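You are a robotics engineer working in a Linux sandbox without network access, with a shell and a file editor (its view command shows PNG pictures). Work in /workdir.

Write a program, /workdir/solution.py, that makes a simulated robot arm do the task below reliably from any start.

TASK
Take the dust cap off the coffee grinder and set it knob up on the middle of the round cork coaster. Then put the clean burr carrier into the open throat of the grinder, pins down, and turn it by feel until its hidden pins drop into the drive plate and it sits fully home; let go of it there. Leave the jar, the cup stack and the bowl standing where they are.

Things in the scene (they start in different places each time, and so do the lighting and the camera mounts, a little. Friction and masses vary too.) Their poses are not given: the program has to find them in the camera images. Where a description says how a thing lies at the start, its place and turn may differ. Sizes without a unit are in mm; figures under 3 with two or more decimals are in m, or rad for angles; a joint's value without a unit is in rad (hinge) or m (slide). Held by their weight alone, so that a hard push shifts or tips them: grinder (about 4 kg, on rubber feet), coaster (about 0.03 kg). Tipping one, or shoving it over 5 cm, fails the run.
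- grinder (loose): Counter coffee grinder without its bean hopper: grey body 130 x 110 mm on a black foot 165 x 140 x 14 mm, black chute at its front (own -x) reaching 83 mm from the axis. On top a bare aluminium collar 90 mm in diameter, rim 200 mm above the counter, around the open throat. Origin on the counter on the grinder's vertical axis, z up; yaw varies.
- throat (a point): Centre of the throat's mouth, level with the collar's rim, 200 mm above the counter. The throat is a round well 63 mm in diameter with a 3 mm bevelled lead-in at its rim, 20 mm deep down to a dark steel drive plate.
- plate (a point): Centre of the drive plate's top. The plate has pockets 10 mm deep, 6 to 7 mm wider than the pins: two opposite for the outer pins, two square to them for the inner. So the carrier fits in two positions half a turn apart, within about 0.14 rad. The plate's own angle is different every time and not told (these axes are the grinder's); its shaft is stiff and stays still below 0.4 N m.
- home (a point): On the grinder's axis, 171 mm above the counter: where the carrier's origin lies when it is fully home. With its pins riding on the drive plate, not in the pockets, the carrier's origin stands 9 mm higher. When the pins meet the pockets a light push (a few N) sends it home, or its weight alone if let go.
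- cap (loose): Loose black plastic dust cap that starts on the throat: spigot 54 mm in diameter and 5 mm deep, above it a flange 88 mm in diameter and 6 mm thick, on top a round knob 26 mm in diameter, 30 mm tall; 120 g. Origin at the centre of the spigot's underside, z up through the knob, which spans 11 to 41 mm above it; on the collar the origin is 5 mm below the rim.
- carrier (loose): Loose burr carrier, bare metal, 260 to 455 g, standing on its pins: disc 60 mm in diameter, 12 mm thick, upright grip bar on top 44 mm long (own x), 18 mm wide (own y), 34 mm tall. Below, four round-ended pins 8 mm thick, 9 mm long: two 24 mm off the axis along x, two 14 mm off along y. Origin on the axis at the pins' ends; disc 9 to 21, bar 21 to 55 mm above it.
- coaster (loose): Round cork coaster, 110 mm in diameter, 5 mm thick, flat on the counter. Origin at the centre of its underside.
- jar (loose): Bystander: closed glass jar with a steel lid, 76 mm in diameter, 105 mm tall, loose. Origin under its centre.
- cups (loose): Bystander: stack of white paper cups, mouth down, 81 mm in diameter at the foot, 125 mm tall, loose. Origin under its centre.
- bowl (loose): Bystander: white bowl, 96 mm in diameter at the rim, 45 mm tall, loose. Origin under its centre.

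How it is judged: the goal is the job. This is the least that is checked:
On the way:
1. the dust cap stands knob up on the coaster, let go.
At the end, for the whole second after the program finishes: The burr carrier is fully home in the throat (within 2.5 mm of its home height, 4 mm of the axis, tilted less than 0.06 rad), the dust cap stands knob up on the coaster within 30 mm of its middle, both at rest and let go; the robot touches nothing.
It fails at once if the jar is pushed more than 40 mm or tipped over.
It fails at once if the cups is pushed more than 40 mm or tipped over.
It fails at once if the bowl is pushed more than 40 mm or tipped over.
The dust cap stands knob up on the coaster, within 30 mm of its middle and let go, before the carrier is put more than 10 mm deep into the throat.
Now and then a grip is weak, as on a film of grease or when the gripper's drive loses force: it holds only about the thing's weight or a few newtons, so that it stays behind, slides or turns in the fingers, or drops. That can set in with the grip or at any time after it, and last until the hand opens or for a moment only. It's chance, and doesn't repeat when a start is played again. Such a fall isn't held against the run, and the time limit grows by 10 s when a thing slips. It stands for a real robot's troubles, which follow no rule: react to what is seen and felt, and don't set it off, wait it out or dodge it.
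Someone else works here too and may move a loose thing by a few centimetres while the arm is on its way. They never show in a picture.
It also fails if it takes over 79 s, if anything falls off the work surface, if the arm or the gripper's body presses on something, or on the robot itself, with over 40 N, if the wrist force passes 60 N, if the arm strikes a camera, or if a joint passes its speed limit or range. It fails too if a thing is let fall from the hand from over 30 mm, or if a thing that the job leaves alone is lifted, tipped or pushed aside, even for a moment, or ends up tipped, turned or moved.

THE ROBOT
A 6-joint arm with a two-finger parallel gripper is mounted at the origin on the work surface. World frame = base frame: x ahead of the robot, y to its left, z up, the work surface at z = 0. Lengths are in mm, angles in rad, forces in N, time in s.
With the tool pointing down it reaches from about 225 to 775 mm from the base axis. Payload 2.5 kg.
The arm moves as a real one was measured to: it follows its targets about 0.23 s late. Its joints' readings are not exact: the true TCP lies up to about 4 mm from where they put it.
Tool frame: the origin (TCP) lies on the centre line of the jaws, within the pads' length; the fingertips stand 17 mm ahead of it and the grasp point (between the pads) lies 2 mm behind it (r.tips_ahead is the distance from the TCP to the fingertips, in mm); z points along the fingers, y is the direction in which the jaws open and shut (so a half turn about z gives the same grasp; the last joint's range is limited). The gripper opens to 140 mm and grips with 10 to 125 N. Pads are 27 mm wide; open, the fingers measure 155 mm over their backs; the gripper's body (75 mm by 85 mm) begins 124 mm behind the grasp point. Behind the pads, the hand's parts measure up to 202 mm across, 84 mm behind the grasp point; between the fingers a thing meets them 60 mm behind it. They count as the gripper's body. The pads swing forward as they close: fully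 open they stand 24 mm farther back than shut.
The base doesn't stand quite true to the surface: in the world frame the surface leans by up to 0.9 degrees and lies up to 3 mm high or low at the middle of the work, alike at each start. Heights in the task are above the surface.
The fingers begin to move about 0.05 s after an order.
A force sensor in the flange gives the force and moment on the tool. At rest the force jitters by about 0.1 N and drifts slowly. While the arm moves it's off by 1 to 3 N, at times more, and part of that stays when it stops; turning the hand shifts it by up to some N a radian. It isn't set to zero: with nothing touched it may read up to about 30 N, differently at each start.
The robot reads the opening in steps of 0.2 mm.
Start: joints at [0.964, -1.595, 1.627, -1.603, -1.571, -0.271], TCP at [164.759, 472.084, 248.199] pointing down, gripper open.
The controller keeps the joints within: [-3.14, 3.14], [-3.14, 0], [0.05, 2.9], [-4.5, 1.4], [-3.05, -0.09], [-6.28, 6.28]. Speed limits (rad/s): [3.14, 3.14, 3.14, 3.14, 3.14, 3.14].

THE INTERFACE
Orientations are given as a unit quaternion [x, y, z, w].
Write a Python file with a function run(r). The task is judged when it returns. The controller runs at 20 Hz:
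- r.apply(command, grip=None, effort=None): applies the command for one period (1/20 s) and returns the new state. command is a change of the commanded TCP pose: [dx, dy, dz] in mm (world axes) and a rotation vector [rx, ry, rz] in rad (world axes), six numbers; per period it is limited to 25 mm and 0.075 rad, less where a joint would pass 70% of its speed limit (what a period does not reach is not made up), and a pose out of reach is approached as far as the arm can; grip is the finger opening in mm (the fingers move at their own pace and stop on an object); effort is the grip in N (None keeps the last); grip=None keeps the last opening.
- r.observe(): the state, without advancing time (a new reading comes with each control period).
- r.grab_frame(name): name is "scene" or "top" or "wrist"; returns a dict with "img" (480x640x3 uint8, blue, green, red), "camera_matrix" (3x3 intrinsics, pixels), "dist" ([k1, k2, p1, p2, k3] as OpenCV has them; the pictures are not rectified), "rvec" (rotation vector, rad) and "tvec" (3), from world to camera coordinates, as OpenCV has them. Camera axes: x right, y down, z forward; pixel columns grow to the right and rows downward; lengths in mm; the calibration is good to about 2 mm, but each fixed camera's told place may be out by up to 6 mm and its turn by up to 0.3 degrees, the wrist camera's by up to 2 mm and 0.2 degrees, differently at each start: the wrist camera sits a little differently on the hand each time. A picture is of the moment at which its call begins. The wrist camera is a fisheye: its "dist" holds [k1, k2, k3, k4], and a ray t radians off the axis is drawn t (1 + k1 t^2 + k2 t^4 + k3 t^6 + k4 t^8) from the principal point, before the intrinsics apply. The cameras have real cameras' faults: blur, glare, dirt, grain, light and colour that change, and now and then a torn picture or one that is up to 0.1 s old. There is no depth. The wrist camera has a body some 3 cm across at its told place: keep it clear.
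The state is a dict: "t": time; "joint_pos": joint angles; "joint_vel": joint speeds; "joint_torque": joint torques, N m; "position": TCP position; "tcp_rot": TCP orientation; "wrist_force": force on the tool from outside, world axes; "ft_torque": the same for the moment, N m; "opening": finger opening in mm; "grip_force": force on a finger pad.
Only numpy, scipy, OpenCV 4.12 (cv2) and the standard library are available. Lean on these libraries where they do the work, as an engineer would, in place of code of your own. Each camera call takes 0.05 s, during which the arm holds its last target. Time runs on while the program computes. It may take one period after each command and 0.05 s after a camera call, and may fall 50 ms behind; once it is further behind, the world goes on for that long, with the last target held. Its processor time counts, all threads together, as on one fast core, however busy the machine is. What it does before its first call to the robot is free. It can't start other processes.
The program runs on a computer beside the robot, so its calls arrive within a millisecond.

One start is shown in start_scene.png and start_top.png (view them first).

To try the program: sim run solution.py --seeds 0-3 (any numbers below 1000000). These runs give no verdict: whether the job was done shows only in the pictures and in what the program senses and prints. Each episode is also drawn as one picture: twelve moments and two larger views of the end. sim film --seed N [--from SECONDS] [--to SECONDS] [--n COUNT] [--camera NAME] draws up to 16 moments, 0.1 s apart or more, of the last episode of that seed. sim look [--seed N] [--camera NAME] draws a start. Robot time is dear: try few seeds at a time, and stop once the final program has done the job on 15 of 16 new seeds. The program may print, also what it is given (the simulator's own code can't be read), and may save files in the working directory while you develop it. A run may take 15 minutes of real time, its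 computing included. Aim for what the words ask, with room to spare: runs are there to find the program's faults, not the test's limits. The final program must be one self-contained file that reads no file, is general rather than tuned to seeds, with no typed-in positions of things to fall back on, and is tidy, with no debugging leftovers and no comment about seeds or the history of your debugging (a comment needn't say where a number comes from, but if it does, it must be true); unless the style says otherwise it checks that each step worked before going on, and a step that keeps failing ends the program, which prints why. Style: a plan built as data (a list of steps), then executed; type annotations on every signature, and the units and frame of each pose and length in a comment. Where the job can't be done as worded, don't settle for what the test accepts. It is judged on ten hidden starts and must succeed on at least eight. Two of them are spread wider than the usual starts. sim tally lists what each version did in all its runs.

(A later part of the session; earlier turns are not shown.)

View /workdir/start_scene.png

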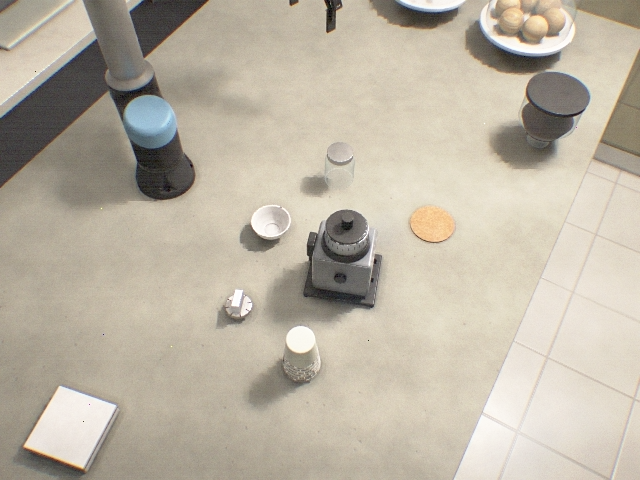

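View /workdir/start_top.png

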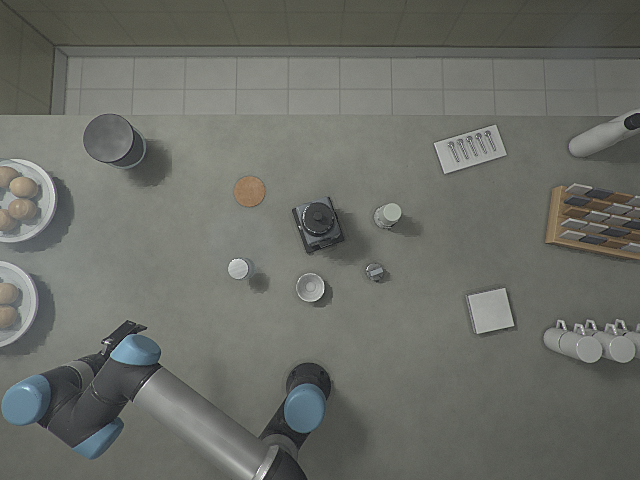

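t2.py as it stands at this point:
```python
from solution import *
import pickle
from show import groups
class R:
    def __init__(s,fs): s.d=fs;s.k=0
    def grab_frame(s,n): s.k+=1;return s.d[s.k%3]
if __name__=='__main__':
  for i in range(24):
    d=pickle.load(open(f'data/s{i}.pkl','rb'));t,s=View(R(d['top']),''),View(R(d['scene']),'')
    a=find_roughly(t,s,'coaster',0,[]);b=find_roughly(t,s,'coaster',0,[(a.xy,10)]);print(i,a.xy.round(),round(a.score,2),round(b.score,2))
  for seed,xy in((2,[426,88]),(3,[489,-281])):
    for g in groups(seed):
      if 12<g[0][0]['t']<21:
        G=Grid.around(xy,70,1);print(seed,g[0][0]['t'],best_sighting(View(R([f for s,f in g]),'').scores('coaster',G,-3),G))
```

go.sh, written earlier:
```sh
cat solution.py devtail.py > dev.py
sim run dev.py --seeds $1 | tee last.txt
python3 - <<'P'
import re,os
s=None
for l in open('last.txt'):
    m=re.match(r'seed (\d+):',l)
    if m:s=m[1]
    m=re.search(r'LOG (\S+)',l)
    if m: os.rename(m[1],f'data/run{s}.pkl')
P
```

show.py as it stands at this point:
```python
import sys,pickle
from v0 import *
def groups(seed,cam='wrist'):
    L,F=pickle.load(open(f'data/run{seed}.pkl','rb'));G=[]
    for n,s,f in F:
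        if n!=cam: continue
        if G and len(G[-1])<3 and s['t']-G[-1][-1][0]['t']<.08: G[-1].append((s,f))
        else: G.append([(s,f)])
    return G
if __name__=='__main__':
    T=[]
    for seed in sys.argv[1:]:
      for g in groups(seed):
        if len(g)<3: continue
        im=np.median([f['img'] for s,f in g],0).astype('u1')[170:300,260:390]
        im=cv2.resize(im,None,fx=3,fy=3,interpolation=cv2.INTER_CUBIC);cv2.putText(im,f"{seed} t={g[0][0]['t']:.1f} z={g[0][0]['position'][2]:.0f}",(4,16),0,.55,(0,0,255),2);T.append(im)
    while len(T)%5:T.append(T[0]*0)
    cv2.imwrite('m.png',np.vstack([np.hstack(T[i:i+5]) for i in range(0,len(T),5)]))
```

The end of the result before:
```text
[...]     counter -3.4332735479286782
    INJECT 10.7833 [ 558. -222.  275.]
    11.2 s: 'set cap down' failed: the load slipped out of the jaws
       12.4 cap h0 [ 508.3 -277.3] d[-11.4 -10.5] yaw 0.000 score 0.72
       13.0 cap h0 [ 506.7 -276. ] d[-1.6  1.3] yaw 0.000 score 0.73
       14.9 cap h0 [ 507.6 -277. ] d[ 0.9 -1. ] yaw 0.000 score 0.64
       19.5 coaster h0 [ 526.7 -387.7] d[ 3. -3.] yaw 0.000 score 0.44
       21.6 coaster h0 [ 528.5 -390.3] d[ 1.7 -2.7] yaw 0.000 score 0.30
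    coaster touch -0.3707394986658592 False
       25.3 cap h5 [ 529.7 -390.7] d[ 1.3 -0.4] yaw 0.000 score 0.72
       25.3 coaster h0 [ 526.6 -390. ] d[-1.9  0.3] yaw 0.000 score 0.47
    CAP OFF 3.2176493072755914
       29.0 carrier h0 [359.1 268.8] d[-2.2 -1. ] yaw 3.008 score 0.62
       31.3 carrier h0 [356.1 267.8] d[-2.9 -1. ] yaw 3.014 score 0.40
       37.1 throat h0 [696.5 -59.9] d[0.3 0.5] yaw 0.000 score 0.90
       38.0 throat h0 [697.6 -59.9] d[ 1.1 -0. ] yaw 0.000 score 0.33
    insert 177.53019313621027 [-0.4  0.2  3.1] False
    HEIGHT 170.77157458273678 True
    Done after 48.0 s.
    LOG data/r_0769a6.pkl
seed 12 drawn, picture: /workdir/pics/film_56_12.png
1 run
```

```bash
cd /workdir; : > all.txt; i=30; for inj in "(1,0.7)" "(1,1.1)" "(1,1.35)" "(1,1.6)" "(2,1.0)" "(2,1.8)" "(2,2.6)" "(2,3.4)" "(2,4.4)" "(2,5.8)"; do bash go.sh $i "$inj" >> all.txt; i=$((i+1)); done; grep -v "^ *{" all.txt | sed 's/ *peaks (forces.*limit)://' | awk '/^seed.*:/{p=0;print;getline;print;next} /INJECT/{p=14} p>0{print;p--;next} /failed|Giving|Done|HEIGHT|Error|CAP OFF|picture/' | cut -c1-130
```

```text
seed 30: ran (45.23 s, 0.78 s of it while the program computed)
 {'wrist_N': 7.99, 'joint_speed': 0.42}
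    INJECT 9.4083 [575. -99. 268.]
    9.8 s: 'set cap down' failed: the load slipped out of the jaws
       11.1 throat h0 [574.2 -97. ] d[0.  2.3] yaw 0.000 score 0.34
       11.1 cap h195 [574.2 -97.5] d[0.  1.8] yaw 0.000 score 0.58
       11.6 cap h195 [574.5 -97.6] d[ 0.4 -0.1] yaw 0.000 score 0.59
       12.8 cap h195 [579.1 -97.7] d[ 4.6 -0.1] yaw 0.000 score 0.38
       17.2 coaster h0 [545.6 155.9] d[3.  8.8] yaw 0.000 score 0.42
       19.3 coaster h0 [547.9 154.8] d[ 2.3 -1.2] yaw 0.000 score 0.31
    coaster touch 1.6495026463463418 False
       22.8 cap h5 [548.7 155.7] d[0.8 1. ] yaw 0.000 score 0.49
       22.8 coaster h0 [545.7 152.7] d[-2.2 -2.1] yaw 0.000 score 0.49
    CAP OFF 4.28608056640829
       25.2 carrier h0 [534.8 423.5] d[ 0.1 10.8] yaw 2.907 score 0.56
       27.6 carrier h0 [535.  422.6] d[ 0.2 -1. ] yaw 2.973 score 0.43
    HEIGHT 170.70889914384563 True
    Done after 43.9 s.
seed 30 drawn, picture: /workdir/pics/film_57_30.png
1 run
seed 31: ran (27.42 s, 0.62 s of it while the program computed)
 {'wrist_N': 7.16, 'joint_speed': 0.29}
    INJECT 9.775 [685. -14. 275.]
    10.2 s: 'set cap down' failed: the load slipped out of the jaws
       11.4 throat h0 [695.9   3.4] d[-2.5 -2.4] yaw 0.000 score 0.61
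       11.4 cap h195 [695.3   2.3] d[-3.1 -3.4] yaw 0.000 score 0.61
       12.3 cap h195 [696.    3.7] d[0.6 1.3] yaw 0.000 score 0.66
       13.4 cap h195 [698.    4.3] d[2.  0.6] yaw 0.000 score 0.58
    15.7 s: 'grip cap' failed: the jaws closed to 0.0 mm, not 26 mm
       17.5 cap h195 [695.8   3.5] d[-0.2 -0.2] yaw 0.000 score 0.69
       18.6 cap h195 [698.    4.3] d[2.2 0.8] yaw 0.000 score 0.58
    20.9 s: 'grip cap' failed: the jaws closed to 0.0 mm, not 26 mm
       22.7 cap h195 [695.7   3.5] d[-0.  0.] yaw 0.000 score 0.70
       23.8 cap h195 [697.9   4.3] d[2.2 0.8] yaw 0.000 score 0.58
    26.1 s: 'grip cap' failed: the jaws closed to 0.0 mm, not 26 mm
    Giving up: 'grip cap' failed 3 times.
seed 31 drawn, picture: /workdir/pics/film_58_31.png
1 run
seed 32: ran (51.82 s, 0.87 s of it while the program computed)
 {'wrist_N': 9.57, 'joint_speed': 0.45}
    INJECT 9.9333 [ 564. -109.  275.]
    10.3 s: 'set cap down' failed: the load slipped out of the jaws
       12.0 cap h0 [ 566.1 -138.7] d[36.  20.9] yaw 0.000 score 0.66
       12.9 cap h5 [ 566.2 -136.7] d[0.1 1.9] yaw 0.000 score 0.59
       15.8 cap h5 [ 554.4 -191. ] d[-11.8 -54.3] yaw 0.000 score 0.20
       20.7 coaster h0 [ 515.5 -173.4] d[ 4.8 -5.2] yaw 0.000 score 0.40
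       22.7 coaster h0 [ 512.6 -170.7] d[-2.9  2.7] yaw 0.000 score 0.30
    coaster touch 0.22840919008475424 False
       26.6 cap h5 [ 511.9 -170.1] d[-0.7  0.6] yaw 0.000 score 0.67
       26.6 coaster h0 [ 513.  -172.1] d[ 0.4 -1.5] yaw 0.000 score 0.46
    CAP OFF 2.3518569074422433
       30.1 carrier h0 [488.9 443.1] d[-3.9 -7.6] yaw 2.121 score 0.63
       33.1 carrier h0 [490.6 439.7] d[ 1.7 -3.4] yaw 2.209 score 0.58
       40.1 throat h0 [611.4 -37.2] d[0.3 1.3] yaw 0.000 score 0.92
    HEIGHT 170.71889141621944 True
    Done after 50.5 s.
seed 32 drawn, picture: /workdir/pics/film_59_32.png
1 run
seed 33: ran (32.06 s, 0.66 s of it while the program computed)
 {'wrist_N': 6.28, 'joint_speed': 0.28}
    INJECT 10.0583 [562. 142. 276.]
    10.5 s: 'set cap down' failed: the load slipped out of the jaws
       11.7 cap h0 [641.5  66.7] d[ 128.9 -101. ] yaw 0.000 score 0.44
       12.9 cap h0 [711.  65.] d[69.5 -1.7] yaw 0.000 score 0.39
       13.8 cap h0 [660.8  75.6] d[-50.2  10.6] yaw 0.000 score 0.47
       14.7 cap h0 [710.1  86.4] d[49.3 10.8] yaw 0.000 score 0.47
    14.7 s: 'find cap' failed: the cap is not where it was last seen
       15.9 throat h0 [688.3  73.4] d[-2.8 -0. ] yaw 0.000 score 0.61
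       15.9 cap h195 [686.3  72.7] d[-4.8 -0.7] yaw 0.000 score 0.68
       16.9 cap h195 [689.6  74.2] d[3.3 1.5] yaw 0.000 score 0.64
       18.1 cap h195 [691.6  74.2] d[2.  0.1] yaw 0.000 score 0.55
    20.4 s: 'grip cap' failed: the jaws closed to 0.0 mm, not 26 mm
       22.1 cap h195 [689.3  73.9] d[-0.4 -0.3] yaw 0.000 score 0.66
       23.3 cap h195 [691.4  74.2] d[2.2 0.3] yaw 0.000 score 0.55
    25.6 s: 'grip cap' failed: the jaws closed to 0.0 mm, not 26 mm
    30.8 s: 'grip cap' failed: the jaws closed to 0.0 mm, not 26 mm
    Giving up: 'grip cap' failed 3 times.
seed 33 drawn, picture: /workdir/pics/film_60_33.png
1 run
seed 34: ran (49.47 s, 1.07 s of it while the program computed)
 {'wrist_N': 11.55, 'joint_speed': 0.38}
    CAP OFF 4.927038566106173
    INJECT 23.9917 [ 521. -445.  168.]
    24.4 s: 'insert carrier' failed: the load slipped out of the jaws
       26.1 carrier h0 [ 529.  -440.7] d[7.8 4.3] yaw 2.671 score 0.60
       26.8 carrier h0 [ 531.1 -440.6] d[2.1 0.1] yaw 2.697 score 0.58
       28.8 carrier h0 [ 529.2 -440.5] d[-1.9  0.1] yaw 2.628 score 0.52
       34.6 throat h0 [538.  44.] d[ 2.4 -2. ] yaw 0.000 score 0.93
       35.6 throat h0 [540.9  43.9] d[ 2.8 -0.2] yaw 0.000 score 0.46
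    insert 189.96328602085376 [ 1.7 -0.7  4.2] False
    insert 188.9143276072921 [2.6 0.3 3.3] False
    insert 182.82620484194362 [-1.4 -0.   5.8] False
    HEIGHT 170.69919908737168 True
    Done after 48.2 s.
    LOG data/r_594c07.pkl
seed 34 drawn, picture: /workdir/pics/film_61_34.png
1 run
seed 35: ran (41.68 s, 2.58 s of it while the program computed)
 {'wrist_N': 10.11, 'joint_speed': 0.38}; upsets: ['coaster was moved 22 mm at 2.7 s']
    CAP OFF 2.523013641184077
    INJECT 25.025 [492. 260. 274.]
    25.4 s: 'insert carrier' failed: the load slipped out of the jaws
       26.7 carrier h0 [359.4 256.4] d[-143.8   18.1] yaw 1.234 score 0.38
       30.4 carrier h5 [390.  244.9] d[-16.9   0.5] yaw 2.860 score 0.29
    30.4 s: 'find carrier' failed: the carrier is not where it was last seen
       31.7 carrier h0 [392.4 257.3] d[48.2 68.5] yaw 1.435 score 0.32
       35.2 carrier h5 [374.4 265.4] d[-27.8   8.9] yaw 1.831 score 0.30
    35.2 s: 'find carrier' failed: the carrier is not where it was last seen
       36.5 carrier h0 [387.  272.3] d[45.8 73. ] yaw 2.907 score 0.35
       40.1 carrier h5 [388.1 258.8] d[-8.1  1.6] yaw 0.434 score 0.28
    40.1 s: 'find carrier' failed: the carrier is not where it was last seen
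    Giving up: 'find carrier' failed 3 times.
    LOG data/r_ac1a14.pkl
seed 35 drawn, picture: /workdir/pics/film_62_35.png
1 run
seed 36: ran (44.32 s, 1.32 s of it while the program computed)
 {'wrist_N': 11.05, 'joint_speed': 0.45}
    CAP OFF 3.7576651019486067
    INJECT 25.875 [512. -87. 275.]
    26.3 s: 'insert carrier' failed: the load slipped out of the jaws
       27.5 throat h0 [606.6 -83.4] d[0.7 2.9] yaw 0.000 score 0.69
       27.5 carrier h180 [605.5 -83.7] d[-0.4  2.6] yaw 1.687 score 0.55
       28.6 carrier h180 [607.5 -85.4] d[ 2.  -1.8] yaw 0.021 score 0.63
       29.9 carrier h180 [609.3 -84. ] d[1.8 1.4] yaw 0.004 score 0.46
    31.4 s: 'grip carrier' failed: the jaws closed to 0.0 mm, not 18 mm
       33.1 carrier h180 [607.5 -83.6] d[0.  1.8] yaw 0.504 score 0.65
       34.6 carrier h180 [608.9 -81.2] d[1.4 2.4] yaw 2.234 score 0.48
    37.1 s: 'grip carrier' failed: the jaws closed to 0.0 mm, not 18 mm
       39.1 carrier h180 [606.7 -84. ] d[-0.9 -0.4] yaw 0.509 score 0.66
       40.5 carrier h180 [608.  -81.8] d[1.3 2.1] yaw 2.261 score 0.49
    43.0 s: 'grip carrier' failed: the jaws closed to 0.0 mm, not 18 mm
    Giving up: 'grip carrier' failed 3 times.
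seed 36 drawn, picture: /workdir/pics/film_63_36.png
1 run
seed 37: ran (45.18 s, 1.38 s of it while the program computed)
 {'wrist_N': 9.57, 'joint_speed': 0.49}
    CAP OFF 0.5104966827679903
    INJECT 26.2417 [534.  16. 275.]
       26.3 throat h0 [614.3  37.8] d[-1.   0.5] yaw 0.000 score 0.86
    26.8 s: 'insert carrier' failed: the load slipped out of the jaws
       28.0 throat h0 [613.2  37.7] d[-1.1 -0.1] yaw 0.000 score 0.65
       28.0 carrier h180 [609.1  35.7] d[-5.2 -2.1] yaw 0.629 score 0.65
       29.1 carrier h180 [615.6  37. ] d[6.5 1.4] yaw 0.603 score 0.64
       30.4 carrier h180 [617.1  39.1] d[1.4 2.1] yaw 0.509 score 0.50
    31.9 s: 'grip carrier' failed: the jaws closed to 0.0 mm, not 18 mm
       33.7 carrier h180 [615.6  37.3] d[0.  0.2] yaw 0.123 score 0.66
       34.9 carrier h180 [617.7  39. ] d[2.1 1.7] yaw 1.686 score 0.49
    37.6 s: 'grip carrier' failed: the jaws closed to 0.0 mm, not 18 mm
       40.6 carrier h180 [615.7  37.6] d[0.  0.3] yaw 0.127 score 0.66
       41.9 carrier h180 [618.2  39.5] d[2.5 1.9] yaw 1.092 score 0.49
    43.9 s: 'grip carrier' failed: the jaws closed to 0.0 mm, not 18 mm
    Giving up: 'grip carrier' failed 3 times.
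seed 37 drawn, picture: /workdir/pics/film_64_37.png
1 run
seed 38: ran (45.58 s, 1.32 s of it while the program computed)
 {'wrist_N': 31.09, 'joint_speed': 0.45}; upsets: ['coaster was moved 34 mm at 10.1 s']
    CAP OFF 2.183105718569799
    INJECT 28.1083 [653.  71. 270.]
    28.7 s: 'insert carrier' failed: the load slipped out of the jaws
       30.2 throat h0 [654.3  71.6] d[0.1 0.8] yaw 0.000 score 0.56
       30.2 carrier h180 [656.1  71. ] d[2.  0.3] yaw 0.026 score 0.58
       30.6 carrier h180 [656.3  71.4] d[0.2 0.4] yaw 0.057 score 0.55
       31.9 carrier h180 [657.2  70.1] d[ 0.9 -1.3] yaw 0.385 score 0.35
    33.4 s: 'grip carrier' failed: the jaws closed to 24.3 mm, not 18 mm
       35.1 carrier h180 [655.9  71.2] d[-0.4 -0.2] yaw 0.168 score 0.55
       36.3 carrier h180 [656.9  71. ] d[ 1.  -0.2] yaw 0.612 score 0.32
    38.8 s: 'grip carrier' failed: the jaws closed to 26.7 mm, not 18 mm
       40.5 carrier h180 [656.1  71.4] d[0.2 0.2] yaw 0.295 score 0.55
       41.8 carrier h180 [659.   68.6] d[ 3.  -2.8] yaw 0.631 score 0.32
    44.3 s: 'grip carrier' failed: the jaws closed to 26.3 mm, not 18 mm
    Giving up: 'grip carrier' failed 3 times.
seed 38 drawn, picture: /workdir/pics/film_65_38.png
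1 run
seed 39: ran (42.01 s, 0.81 s of it while the program computed)
 {'wrist_N': 7.67, 'joint_speed': 0.39}
    CAP OFF 3.7422030786813605
    INJECT 31.5583 [582. 102. 238.]
    insert 194.5120974320863 [-0.2 -0.5  4.1] True
    insert 194.48269366235726 [-0.9  0.2  3.9] True
    HEIGHT 170.74082493834442 True
    Done after 40.7 s.
    LOG data/r_52805a.pkl
seed 39 drawn, picture: /workdir/pics/film_66_39.png
1 run
```

```bash
cd /workdir; cat > show2.py <<'E'
import sys
from show import *
T=[]
for a in sys.argv[1:]:
    seed,t=a.split(':');g=min([g for g in groups(seed) if len(g)==3],key=lambda g:abs(g[0][0]['t']-float(t)))
    im=np.median([f['img'] for s,f in g],0).astype('u1')[110:290,230:410]
    im=cv2.resize(im,(480,480),interpolation=cv2.INTER_CUBIC);cv2.putText(im,f"{seed} t={g[0][0]['t']:.1f}",(4,16),0,.55,(0,0,255),2);T.append(im)
while len(T)%4:T.append(T[0]*0)
cv2.imwrite('m.png',np.vstack([np.hstack(T[i:i+4]) for i in range(0,len(T),4)]))
E
python3 show2.py 31:11.4 31:12.3 33:11.7 33:16.9 35:26.7 35:30.4 36:27.5 36:28.6 37:28 37:29.1 38:30.6 38:31.9 32:12.9 32:15.8 30:11.6 34:26.8
```

View /workdir/m.png

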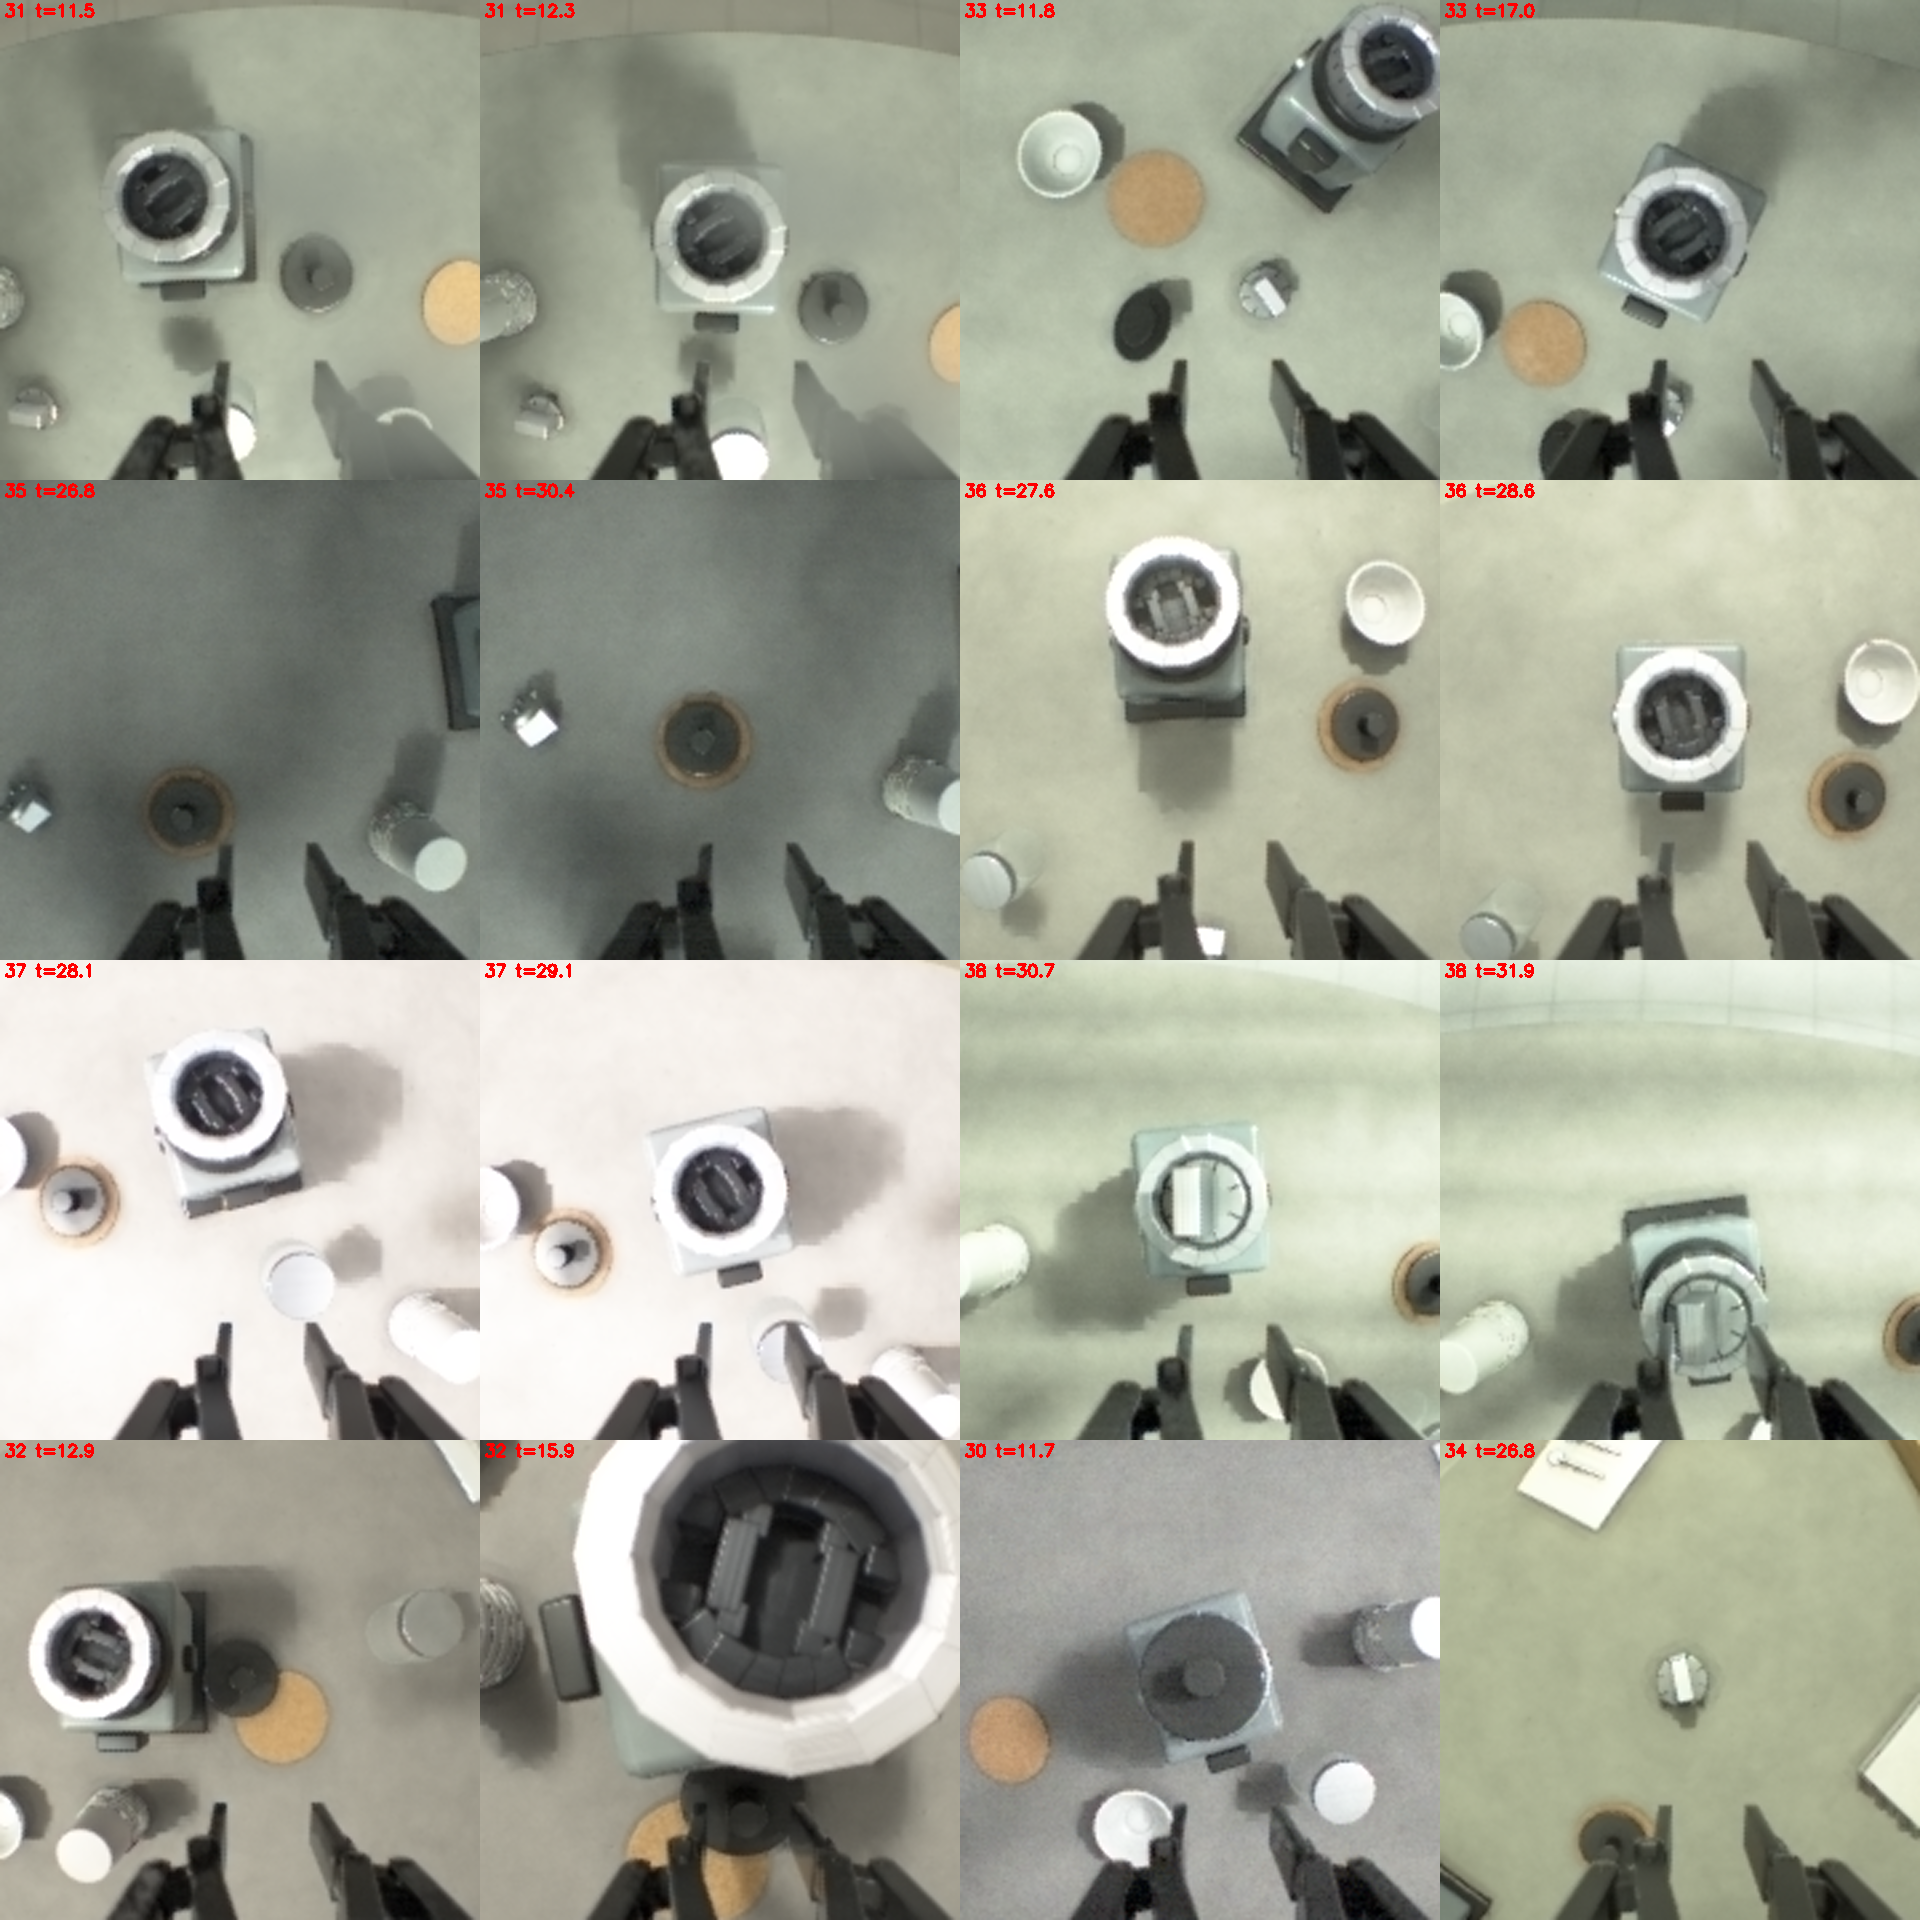

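```bash
cd /workdir; cat > t3.py <<'E'
from t2 import *
import glob,re
res={}
for fn in sorted(glob.glob('data/run*.pkl')):
    seed=re.search(r'run(\d+)',fn)[1];G=[g for g in groups(seed) if len(g)==3]
    v=View(R([f for s,f in G[0]]),'');gr=Grid.around(v.centre[:2],40,1);xy=best_sighting(v.scores('cap',gr,192),gr).xy;o=[]
    for g in G:
        v=View(R([f for s,f in g]),'')
        if np.linalg.norm(v.centre[:2]-xy)<15 and v.centre[2]>470:
            gr=Grid.around(xy,45,1);l=v.on_plane(gr,197).mean(2);rr=np.linalg.norm(gr.places()-xy,axis=2)
            o.append(f"{g[0][0]['t']:.0f}:{np.median(l[(rr>35)&(rr<42)])-np.median(l[rr<24]):.2f}")
    print(seed,*o,end=' | ')
E
python3 t3.py; python3 - <<'E'
import cv2,numpy as np
cv2.imwrite('/workdir/m.png',np.vstack([cv2.imread(f'/workdir/pics/{f}')[675:] for f in('film_63_36.png','film_64_37.png')]))
E
```

View /workdir/m.png

```text
10 4:0.05 30:1.07 | 11 4:0.06 28:0.78 | 12 5:0.06 37:1.24 | 13 4:0.04 29:0.99 | 14 4:0.07 27:0.98 | 15 4:0.06 27:0.91 | 16 5:0.06 28:0.89 | 17 5:0.06 27:1.10 | 18 4:0.06 27:0.82 | 19 4:0.06 26:0.99 | 2 4:0.01 32:0.59 32:0.59 | 20 5:0.17 28:1.02 | 21 5:0.09 29:0.91 | 22 5:0.03 11:0.05 12:0.05 34:0.88 | 23 4:0.07 31:0.77 | 24 4:0.03 11:0.07 11:0.07 37:0.75 | 25 4:0.06 27:1.10 | 26 5:0.05 27:0.74 | 3 4:0.06 11:0.06 37:1.07 | 30 5:0.06 11:0.06 12:0.06 34:1.04 | 31 5:0.05 12:0.77 18:0.79 23:0.78 | 32 4:0.05 40:1.10 | 33 4:0.04 17:1.02 22:1.06 27:1.07 | 34 4:0.06 35:1.13 | 35 5:0.10 | 36 4:0.05 29:0.95 33:0.93 39:0.93 | 37 4:0.03 26:0.98 29:1.01 34:1.00 41:0.98 | 38 4:0.08 27:1.14 30:0.08 31:0.06 35:0.03 41:0.07 | 39 4:0.09 29:1.11 | 4 4:0.06 11:0.07 34:1.06 | 5 4:0.08 28:1.14 | 6 4:0.01 26:0.58 | 7 4:0.02 26:0.82 | 8 4:0.12 29:1.16 | 9 4:0.05 27:0.86 |
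```

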